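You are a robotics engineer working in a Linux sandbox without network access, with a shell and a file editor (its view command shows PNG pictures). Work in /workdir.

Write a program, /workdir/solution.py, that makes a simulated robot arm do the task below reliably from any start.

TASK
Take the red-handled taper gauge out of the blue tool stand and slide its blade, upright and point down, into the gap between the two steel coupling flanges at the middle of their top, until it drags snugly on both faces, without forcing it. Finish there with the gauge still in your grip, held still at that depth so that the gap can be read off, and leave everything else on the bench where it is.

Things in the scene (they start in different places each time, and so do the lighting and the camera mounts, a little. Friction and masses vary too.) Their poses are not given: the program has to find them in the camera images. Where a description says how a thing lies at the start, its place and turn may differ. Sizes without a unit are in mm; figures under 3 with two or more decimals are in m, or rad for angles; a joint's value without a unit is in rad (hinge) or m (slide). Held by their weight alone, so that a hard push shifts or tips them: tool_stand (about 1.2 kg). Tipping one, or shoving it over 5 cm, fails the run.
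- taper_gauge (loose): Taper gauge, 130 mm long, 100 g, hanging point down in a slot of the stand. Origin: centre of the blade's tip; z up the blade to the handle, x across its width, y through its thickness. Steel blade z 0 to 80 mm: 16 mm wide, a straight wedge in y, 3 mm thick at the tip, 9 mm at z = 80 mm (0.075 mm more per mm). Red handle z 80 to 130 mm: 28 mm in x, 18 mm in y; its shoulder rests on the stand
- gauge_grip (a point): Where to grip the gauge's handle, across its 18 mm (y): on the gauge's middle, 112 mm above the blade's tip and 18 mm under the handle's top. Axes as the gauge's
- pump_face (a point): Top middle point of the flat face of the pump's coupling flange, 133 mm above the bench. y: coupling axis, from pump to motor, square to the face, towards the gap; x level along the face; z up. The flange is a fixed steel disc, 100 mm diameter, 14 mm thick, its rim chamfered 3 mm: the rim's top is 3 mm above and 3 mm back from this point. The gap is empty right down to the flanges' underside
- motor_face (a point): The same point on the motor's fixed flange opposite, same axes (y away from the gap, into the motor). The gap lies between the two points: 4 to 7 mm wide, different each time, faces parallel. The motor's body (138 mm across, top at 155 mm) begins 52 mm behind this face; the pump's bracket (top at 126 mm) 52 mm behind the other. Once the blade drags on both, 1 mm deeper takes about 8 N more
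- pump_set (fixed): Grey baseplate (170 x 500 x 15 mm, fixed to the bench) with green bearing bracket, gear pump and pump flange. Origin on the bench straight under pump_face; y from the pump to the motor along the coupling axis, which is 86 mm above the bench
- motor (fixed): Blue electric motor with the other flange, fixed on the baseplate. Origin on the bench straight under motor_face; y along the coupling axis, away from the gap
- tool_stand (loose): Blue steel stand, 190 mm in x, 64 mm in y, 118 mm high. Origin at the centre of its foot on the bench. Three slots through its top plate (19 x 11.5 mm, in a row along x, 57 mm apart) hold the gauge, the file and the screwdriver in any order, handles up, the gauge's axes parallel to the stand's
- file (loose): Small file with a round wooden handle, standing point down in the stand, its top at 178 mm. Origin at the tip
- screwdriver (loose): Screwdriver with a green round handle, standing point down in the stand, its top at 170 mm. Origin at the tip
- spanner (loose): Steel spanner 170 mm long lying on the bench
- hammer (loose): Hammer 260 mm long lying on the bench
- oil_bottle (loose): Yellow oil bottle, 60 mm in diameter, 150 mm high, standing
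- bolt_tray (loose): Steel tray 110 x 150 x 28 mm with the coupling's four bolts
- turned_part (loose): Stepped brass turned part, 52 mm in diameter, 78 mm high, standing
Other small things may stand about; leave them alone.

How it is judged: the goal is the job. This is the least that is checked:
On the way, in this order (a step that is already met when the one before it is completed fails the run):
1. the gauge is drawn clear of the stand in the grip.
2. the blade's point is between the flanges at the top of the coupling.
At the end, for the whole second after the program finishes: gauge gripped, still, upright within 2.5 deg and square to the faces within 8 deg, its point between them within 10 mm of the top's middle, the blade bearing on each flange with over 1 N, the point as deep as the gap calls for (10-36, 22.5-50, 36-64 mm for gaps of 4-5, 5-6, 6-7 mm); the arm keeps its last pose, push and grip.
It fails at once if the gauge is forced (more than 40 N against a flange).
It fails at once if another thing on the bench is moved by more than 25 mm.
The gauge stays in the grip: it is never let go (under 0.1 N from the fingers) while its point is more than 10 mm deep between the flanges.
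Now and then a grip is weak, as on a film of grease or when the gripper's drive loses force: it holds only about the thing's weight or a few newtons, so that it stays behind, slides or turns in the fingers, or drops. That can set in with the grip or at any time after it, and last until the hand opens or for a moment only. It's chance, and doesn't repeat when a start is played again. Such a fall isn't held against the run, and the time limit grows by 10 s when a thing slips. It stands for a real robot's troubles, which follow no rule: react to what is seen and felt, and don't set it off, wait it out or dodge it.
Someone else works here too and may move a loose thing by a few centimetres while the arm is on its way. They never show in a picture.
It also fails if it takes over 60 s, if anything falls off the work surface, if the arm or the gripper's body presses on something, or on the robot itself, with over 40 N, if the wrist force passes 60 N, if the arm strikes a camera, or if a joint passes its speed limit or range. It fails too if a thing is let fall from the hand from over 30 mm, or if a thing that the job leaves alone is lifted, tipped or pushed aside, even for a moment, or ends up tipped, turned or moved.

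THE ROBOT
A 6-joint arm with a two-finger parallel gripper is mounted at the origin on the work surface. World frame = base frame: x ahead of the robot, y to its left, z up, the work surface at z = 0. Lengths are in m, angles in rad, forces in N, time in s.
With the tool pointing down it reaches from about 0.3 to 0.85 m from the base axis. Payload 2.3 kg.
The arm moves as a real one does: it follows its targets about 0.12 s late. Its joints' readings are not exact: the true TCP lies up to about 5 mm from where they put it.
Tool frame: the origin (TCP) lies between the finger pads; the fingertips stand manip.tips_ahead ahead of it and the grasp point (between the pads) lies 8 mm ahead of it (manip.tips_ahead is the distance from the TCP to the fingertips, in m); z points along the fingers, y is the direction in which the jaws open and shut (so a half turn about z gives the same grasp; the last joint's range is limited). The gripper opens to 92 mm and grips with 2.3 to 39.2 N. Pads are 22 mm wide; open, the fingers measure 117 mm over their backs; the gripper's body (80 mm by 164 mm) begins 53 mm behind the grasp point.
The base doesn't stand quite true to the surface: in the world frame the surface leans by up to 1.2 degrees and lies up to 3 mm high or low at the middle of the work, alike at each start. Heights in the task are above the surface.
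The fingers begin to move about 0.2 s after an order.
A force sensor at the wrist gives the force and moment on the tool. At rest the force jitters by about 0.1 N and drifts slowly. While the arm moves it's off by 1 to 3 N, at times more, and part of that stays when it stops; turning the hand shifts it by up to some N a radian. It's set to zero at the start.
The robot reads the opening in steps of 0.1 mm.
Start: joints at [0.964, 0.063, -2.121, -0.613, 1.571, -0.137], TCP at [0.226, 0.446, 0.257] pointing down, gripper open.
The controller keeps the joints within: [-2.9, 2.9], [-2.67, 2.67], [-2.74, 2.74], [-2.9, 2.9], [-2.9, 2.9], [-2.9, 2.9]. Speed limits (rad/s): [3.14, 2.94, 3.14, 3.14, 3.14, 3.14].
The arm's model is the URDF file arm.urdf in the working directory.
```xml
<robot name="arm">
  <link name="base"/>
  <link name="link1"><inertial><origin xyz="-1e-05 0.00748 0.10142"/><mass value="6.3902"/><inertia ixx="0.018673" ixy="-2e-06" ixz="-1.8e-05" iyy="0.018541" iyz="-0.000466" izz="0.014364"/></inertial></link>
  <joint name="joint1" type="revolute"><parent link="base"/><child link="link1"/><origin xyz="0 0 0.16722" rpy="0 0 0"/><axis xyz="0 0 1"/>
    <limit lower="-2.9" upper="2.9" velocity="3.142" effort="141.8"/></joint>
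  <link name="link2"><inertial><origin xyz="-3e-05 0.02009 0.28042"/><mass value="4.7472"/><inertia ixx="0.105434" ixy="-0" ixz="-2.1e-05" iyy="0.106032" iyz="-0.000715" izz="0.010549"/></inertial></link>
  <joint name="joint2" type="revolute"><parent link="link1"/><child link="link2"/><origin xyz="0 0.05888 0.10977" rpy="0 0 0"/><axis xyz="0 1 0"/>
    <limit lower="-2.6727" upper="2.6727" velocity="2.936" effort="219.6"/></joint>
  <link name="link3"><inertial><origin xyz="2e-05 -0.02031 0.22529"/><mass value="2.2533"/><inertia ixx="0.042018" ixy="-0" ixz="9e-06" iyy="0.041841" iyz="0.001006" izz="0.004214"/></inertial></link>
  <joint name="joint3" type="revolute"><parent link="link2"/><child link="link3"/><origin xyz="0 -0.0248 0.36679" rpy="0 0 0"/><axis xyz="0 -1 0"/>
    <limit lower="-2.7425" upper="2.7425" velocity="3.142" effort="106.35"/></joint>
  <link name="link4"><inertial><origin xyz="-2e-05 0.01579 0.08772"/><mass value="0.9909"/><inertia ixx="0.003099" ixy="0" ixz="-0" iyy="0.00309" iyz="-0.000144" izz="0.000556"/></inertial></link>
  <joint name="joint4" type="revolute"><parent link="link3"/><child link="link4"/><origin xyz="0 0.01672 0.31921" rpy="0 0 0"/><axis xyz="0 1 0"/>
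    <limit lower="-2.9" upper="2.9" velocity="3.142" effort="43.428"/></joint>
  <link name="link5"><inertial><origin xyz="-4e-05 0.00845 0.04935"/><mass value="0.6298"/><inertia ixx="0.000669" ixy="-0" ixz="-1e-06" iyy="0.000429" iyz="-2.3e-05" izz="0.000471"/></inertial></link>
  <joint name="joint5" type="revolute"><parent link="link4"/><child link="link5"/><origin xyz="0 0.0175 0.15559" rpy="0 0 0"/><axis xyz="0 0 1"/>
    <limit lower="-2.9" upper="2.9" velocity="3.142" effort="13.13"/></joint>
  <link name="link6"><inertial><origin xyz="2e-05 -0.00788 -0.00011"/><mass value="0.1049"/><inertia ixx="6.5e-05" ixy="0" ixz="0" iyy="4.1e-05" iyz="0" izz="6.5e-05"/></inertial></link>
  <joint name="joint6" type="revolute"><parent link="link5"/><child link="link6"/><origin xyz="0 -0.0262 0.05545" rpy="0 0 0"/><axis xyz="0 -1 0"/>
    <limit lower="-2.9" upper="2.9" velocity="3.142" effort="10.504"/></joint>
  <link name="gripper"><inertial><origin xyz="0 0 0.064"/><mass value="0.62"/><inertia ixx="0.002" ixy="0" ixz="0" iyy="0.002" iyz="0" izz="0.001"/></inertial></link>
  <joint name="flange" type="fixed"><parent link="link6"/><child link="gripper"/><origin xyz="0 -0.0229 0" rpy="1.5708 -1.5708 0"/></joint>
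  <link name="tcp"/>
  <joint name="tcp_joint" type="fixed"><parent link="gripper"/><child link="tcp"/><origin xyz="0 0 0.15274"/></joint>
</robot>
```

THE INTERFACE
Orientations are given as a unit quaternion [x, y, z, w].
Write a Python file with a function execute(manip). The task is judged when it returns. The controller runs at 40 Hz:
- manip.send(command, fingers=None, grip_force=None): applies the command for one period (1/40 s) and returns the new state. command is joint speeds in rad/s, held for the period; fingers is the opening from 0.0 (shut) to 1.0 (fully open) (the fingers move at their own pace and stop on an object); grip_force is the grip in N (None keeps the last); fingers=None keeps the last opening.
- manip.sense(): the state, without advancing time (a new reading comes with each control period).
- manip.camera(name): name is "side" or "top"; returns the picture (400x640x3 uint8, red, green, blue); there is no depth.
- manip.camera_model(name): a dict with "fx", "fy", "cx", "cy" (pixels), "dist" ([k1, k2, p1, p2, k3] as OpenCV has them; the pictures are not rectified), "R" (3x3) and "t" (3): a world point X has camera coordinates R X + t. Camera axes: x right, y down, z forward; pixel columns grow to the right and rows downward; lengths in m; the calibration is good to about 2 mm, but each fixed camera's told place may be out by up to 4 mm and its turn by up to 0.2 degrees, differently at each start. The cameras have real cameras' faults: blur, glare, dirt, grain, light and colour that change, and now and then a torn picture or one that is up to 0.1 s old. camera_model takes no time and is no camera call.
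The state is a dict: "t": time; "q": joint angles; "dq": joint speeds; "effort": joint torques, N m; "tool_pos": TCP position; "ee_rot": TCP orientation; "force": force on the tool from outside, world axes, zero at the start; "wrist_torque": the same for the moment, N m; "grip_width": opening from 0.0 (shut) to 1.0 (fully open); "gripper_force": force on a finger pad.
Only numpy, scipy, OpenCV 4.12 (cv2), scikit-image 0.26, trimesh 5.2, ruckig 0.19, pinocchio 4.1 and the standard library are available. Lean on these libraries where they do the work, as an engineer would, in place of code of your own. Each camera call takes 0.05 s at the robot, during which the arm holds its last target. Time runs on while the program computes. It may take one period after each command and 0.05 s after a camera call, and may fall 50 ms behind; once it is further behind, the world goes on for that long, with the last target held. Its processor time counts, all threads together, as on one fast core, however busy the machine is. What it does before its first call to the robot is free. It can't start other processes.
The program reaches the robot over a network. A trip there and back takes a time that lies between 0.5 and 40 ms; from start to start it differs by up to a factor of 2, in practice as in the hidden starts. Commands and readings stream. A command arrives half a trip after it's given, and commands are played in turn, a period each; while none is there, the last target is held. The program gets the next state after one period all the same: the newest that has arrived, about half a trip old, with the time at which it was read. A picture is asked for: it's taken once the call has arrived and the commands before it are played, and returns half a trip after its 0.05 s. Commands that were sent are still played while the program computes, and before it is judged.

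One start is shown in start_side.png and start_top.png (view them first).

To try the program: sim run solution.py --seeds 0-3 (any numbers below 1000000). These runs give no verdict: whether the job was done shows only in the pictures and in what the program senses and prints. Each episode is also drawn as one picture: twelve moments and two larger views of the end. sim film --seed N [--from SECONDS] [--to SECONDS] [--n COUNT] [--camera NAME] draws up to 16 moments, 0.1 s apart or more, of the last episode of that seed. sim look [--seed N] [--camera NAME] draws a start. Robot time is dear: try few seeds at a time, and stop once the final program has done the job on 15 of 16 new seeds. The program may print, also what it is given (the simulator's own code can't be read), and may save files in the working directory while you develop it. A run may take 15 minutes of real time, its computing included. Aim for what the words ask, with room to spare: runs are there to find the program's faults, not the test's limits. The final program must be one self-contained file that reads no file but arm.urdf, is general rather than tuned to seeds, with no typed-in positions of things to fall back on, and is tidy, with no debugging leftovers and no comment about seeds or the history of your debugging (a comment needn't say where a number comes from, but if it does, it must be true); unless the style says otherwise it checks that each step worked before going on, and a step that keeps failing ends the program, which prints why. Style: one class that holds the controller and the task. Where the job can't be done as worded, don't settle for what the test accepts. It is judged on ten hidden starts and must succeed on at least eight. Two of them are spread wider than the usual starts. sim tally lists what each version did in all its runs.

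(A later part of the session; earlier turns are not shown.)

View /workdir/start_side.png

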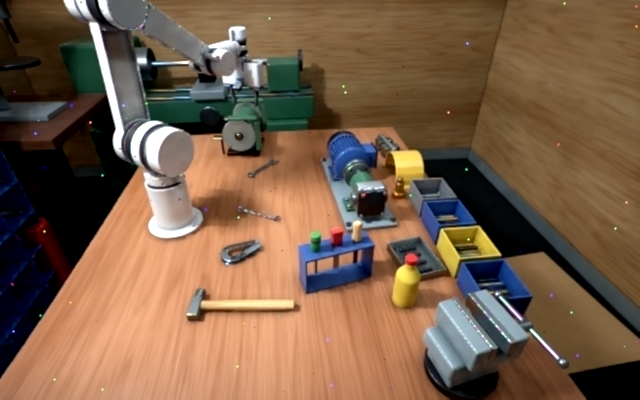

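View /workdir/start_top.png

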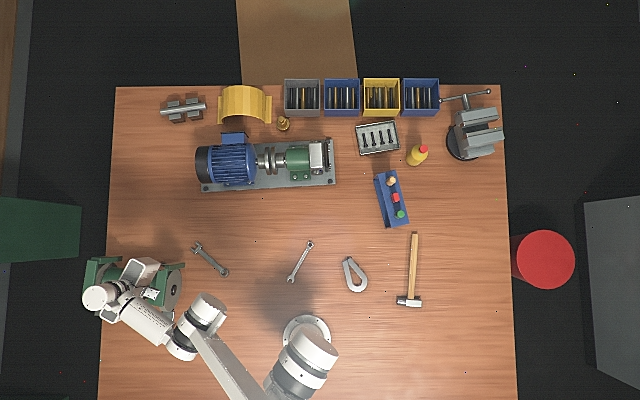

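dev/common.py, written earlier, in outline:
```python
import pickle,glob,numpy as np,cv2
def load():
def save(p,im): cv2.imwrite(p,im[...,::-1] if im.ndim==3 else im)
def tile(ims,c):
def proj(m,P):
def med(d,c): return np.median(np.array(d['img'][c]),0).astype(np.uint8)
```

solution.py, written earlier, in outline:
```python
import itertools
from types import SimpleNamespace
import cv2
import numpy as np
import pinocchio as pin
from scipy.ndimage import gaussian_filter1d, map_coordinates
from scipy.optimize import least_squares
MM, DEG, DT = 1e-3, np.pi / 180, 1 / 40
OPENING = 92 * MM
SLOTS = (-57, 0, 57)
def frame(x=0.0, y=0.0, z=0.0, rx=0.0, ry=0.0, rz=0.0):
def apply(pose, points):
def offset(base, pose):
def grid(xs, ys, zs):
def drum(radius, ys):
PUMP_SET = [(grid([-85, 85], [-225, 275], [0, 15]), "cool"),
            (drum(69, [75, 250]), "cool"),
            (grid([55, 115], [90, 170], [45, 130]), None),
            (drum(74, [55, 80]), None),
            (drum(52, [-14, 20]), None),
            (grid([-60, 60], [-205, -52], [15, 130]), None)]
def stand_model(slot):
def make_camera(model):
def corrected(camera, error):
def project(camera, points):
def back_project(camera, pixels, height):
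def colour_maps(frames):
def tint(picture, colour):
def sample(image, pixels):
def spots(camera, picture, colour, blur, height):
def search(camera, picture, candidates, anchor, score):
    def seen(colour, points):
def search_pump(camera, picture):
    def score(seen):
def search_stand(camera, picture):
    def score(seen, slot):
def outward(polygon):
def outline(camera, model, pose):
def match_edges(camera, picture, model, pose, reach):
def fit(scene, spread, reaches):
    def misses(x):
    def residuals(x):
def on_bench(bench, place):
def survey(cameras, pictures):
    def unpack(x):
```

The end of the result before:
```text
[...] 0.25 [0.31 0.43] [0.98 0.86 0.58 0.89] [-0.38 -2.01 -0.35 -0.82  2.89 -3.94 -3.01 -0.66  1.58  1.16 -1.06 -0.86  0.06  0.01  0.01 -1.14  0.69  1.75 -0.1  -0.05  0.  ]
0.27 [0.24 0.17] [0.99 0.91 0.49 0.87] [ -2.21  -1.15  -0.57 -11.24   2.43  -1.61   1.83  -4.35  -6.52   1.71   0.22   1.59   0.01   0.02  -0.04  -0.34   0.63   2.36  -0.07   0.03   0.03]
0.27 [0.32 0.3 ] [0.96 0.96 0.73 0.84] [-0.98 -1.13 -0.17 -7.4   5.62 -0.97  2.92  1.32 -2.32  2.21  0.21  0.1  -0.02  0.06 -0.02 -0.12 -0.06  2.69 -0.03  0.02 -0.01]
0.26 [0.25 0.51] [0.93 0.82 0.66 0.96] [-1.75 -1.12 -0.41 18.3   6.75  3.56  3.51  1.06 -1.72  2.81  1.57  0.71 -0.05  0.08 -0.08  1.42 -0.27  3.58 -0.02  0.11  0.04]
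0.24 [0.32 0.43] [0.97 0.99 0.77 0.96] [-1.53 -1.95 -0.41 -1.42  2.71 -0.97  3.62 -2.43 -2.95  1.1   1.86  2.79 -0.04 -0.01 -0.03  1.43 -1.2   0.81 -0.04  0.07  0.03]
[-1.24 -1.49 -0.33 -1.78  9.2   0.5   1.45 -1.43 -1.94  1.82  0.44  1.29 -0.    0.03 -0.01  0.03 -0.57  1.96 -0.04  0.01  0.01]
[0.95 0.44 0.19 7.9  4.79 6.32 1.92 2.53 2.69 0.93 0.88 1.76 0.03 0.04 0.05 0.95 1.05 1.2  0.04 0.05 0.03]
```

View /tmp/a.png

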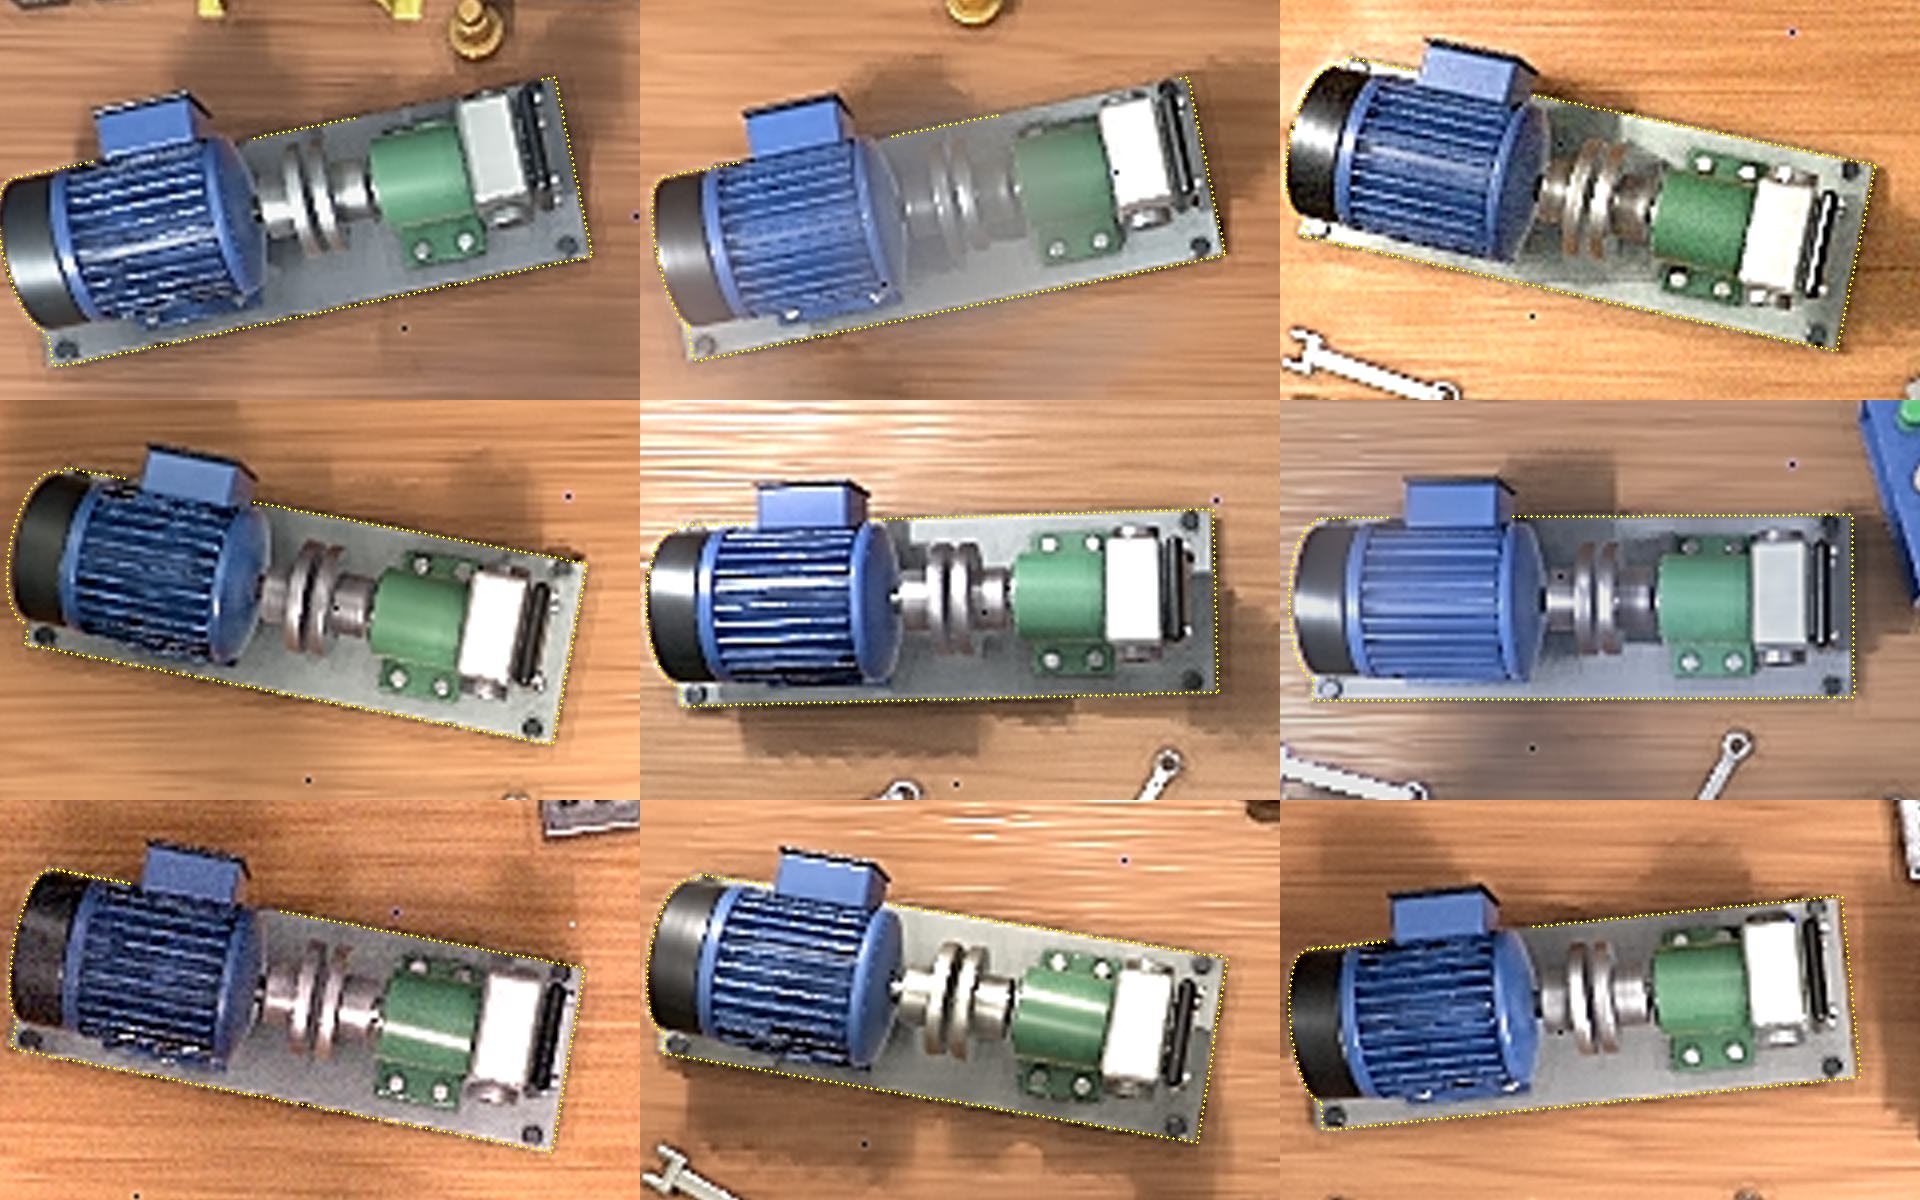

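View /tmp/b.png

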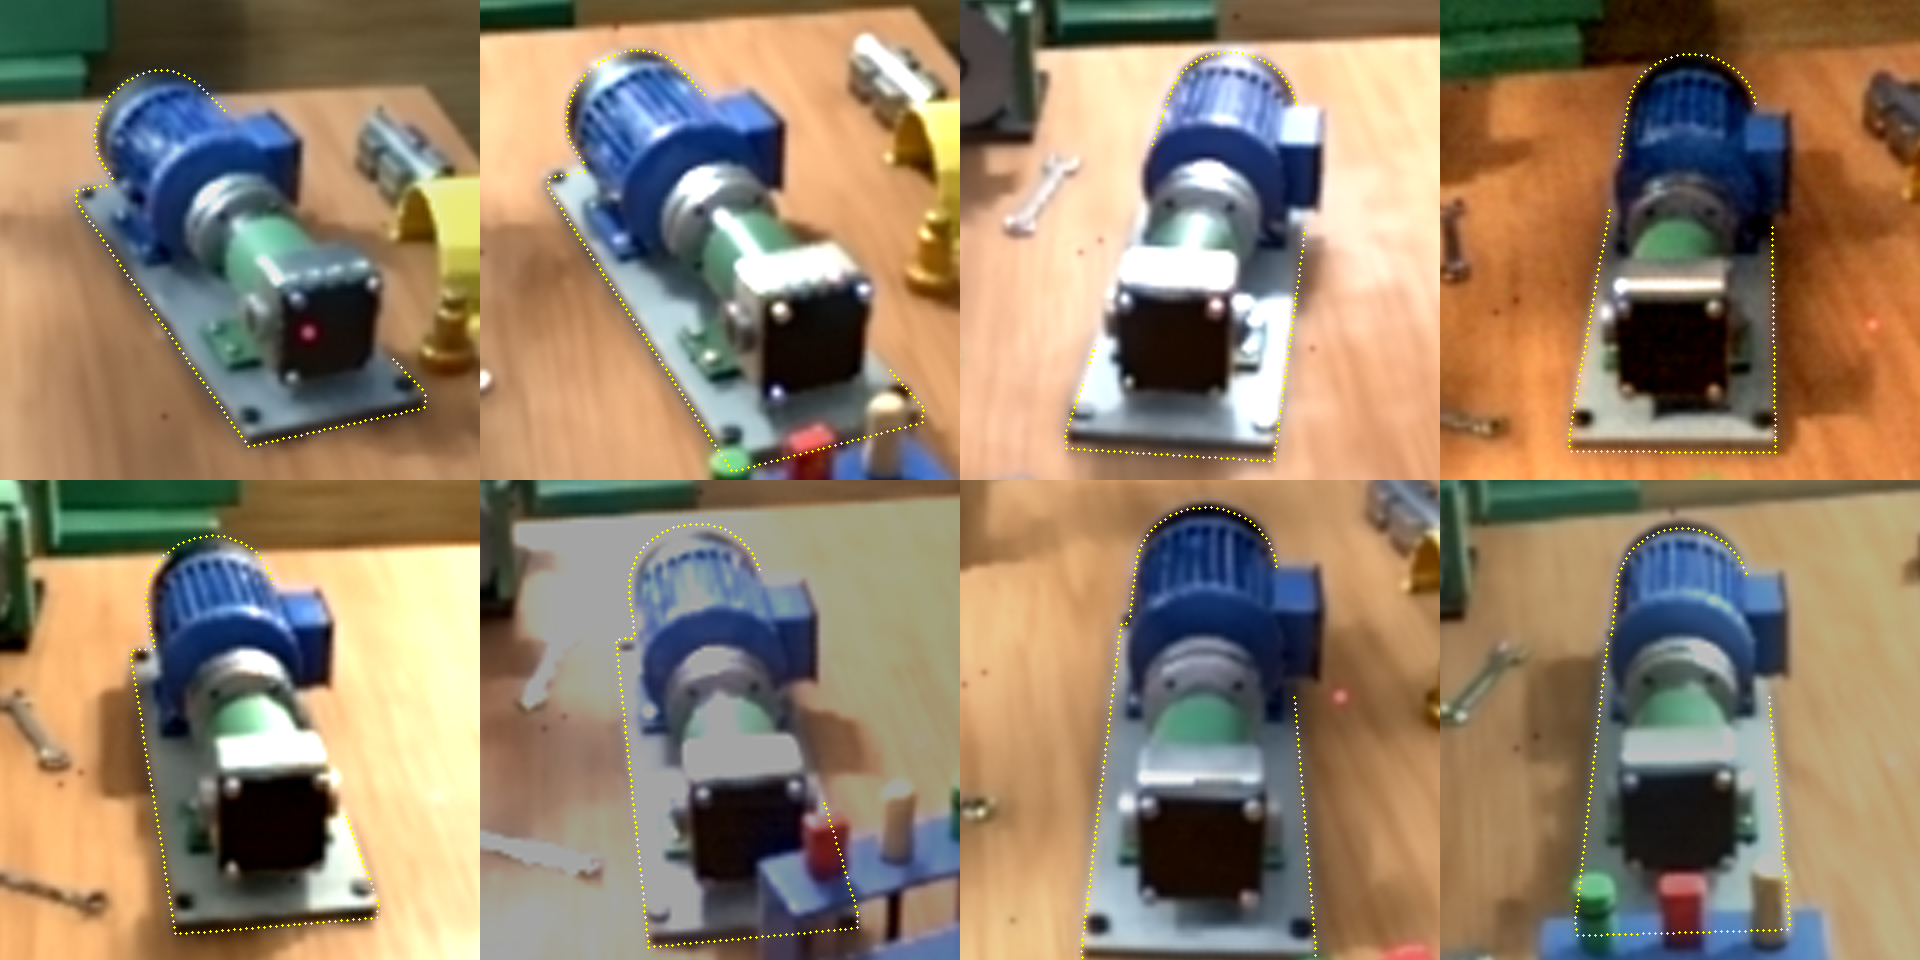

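```bash
cd /workdir/dev; cat > t2.py <<'E'
import sys,time; sys.path.insert(0,'/workdir')
from common import *
import solution as S
np.set_printoptions(precision=2,suppress=True,linewidth=220)
# mean signed residual per model edge, by view
from collections import defaultdict
acc=defaultdict(list); prof=[]
for d in load():
    cams=[S.make_camera(d['model'][c]) for c in('top','side')];pics=[S.colour_maps(d['img'][c]) for c in('top','side')]
    w=S.survey(cams,pics)
    for vn,cam,pic in zip(('top','side'),(w.top,w.side),pics):
      for on,model,pose in(('pump',S.PUMP_SET,w.pump),('stand',S.stand_model(w.slot),w.stand)):
        P,U,N,W=S.match_edges(cam,pic,model,pose,2.5)
        e=((U-S.project(cam,S.apply(pose,P)))*N).sum(1)
        for p,n,ee,ww in zip(P*1e3,N,e,W):
            if ww<.3: continue
            dirn=['R','D','L','U'][int(np.round(np.arctan2(n[1],n[0])/(np.pi/2)))%4]
            if on=='pump': part='plate' if p[2]<15.1 else 'motor'
            else: part='handle' if p[2]>118.1 else ('top' if p[2]>111 else 'base' if p[2]<8.1 else 'wall')+('-in' if abs(p[0])<94 and (abs(p[2]-112)<.01 or abs(p[2]-8)<.01 or 8.1<p[2]<111) else '')
            acc[vn,on,part,dirn].append(ee)
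    ys=np.arange(-70,80,1.); prof.append(np.mean([S.sample(pics[0]['light'],S.project(w.top,S.apply(w.pump,S.grid([x],ys,[86+np.sqrt(2500-x*x)-1])))) for x in range(-24,10,3)],0))
for k in sorted(acc):
    if len(acc[k])>25: print(k,len(acc[k]),'%.2f %.2f'%(np.median(acc[k]),np.std(acc[k])))
prof=np.array(prof);print([ys[62:85][p[62:85].argmin()] for p in prof]); plot('/tmp/a.png',ys/10,[('p',prof[:6].T),('p',prof[6:12].T),('mean',prof.mean(0))],H=300)
E
OMP_NUM_THREADS=1 python t2.py
```

View /tmp/a.png

```text
('side', 'pump', 'motor', 'L') 289 -0.69 0.71
('side', 'pump', 'motor', 'R') 122 -0.54 0.64
('side', 'pump', 'motor', 'U') 297 -0.69 0.91
('side', 'pump', 'plate', 'D') 446 -0.71 0.99
('side', 'pump', 'plate', 'L') 837 0.13 0.61
('side', 'pump', 'plate', 'R') 452 0.27 0.66
('side', 'pump', 'plate', 'U') 48 1.01 0.80
('side', 'stand', 'base', 'D') 856 -0.09 0.42
('side', 'stand', 'base', 'L') 360 -0.15 0.67
('side', 'stand', 'base', 'R') 83 -0.66 0.61
('side', 'stand', 'base-in', 'U') 680 -0.98 0.45
('side', 'stand', 'handle', 'L') 193 -0.56 0.57
('side', 'stand', 'handle', 'R') 239 -0.35 0.54
('side', 'stand', 'handle', 'U') 124 -0.45 0.80
('side', 'stand', 'top', 'D') 125 -0.92 0.47
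('side', 'stand', 'top', 'L') 244 -0.03 0.48
('side', 'stand', 'top', 'R') 458 0.01 0.35
('side', 'stand', 'top', 'U') 403 -0.13 0.51
('side', 'stand', 'top-in', 'D') 690 -0.17 0.35
('side', 'stand', 'wall', 'L') 327 -0.10 0.70
('side', 'stand', 'wall', 'R') 342 -0.21 0.64
('side', 'stand', 'wall-in', 'L') 86 -1.37 0.68
('side', 'stand', 'wall-in', 'R') 92 -0.50 0.73
('top', 'pump', 'motor', 'L') 458 -0.24 0.48
('top', 'pump', 'motor', 'U') 199 -0.21 0.50
('top', 'pump', 'plate', 'D') 1623 0.08 0.17
('top', 'pump', 'plate', 'L') 82 1.29 0.51
('top', 'pump', 'plate', 'R') 546 -0.16 0.33
('top', 'pump', 'plate', 'U') 959 0.18 0.27
('top', 'stand', 'base', 'D') 359 -0.62 0.61
('top', 'stand', 'base', 'L') 651 0.20 0.20
('top', 'stand', 'handle', 'D') 45 -0.33 0.26
('top', 'stand', 'handle', 'R') 110 -0.02 0.32
('top', 'stand', 'handle', 'U') 95 -0.29 0.39
('top', 'stand', 'top', 'D') 197 0.02 0.38
('top', 'stand', 'top', 'L') 108 -0.68 0.68
('top', 'stand', 'top', 'R') 707 0.16 0.25
('top', 'stand', 'top', 'U') 458 -0.10 0.14
('top', 'stand', 'wall', 'D') 74 -0.34 0.53
('top', 'stand', 'wall', 'L') 58 -0.31 0.25
('top', 'stand', 'wall', 'U') 28 -0.32 0.28
[np.float64(0.0), np.float64(0.0), np.float64(0.0), np.float64(-1.0), np.float64(2.0), np.float64(0.0), np.float64(0.0), np.float64(0.0), np.float64(2.0), np.float64(1.0), np.float64(-2.0), np.float64(-1.0), np.float64(-2.0), np.float64(1.0), np.float64(0.0), np.float64(-2.0), np.float64(2.0), np.float64(0.0)]
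```

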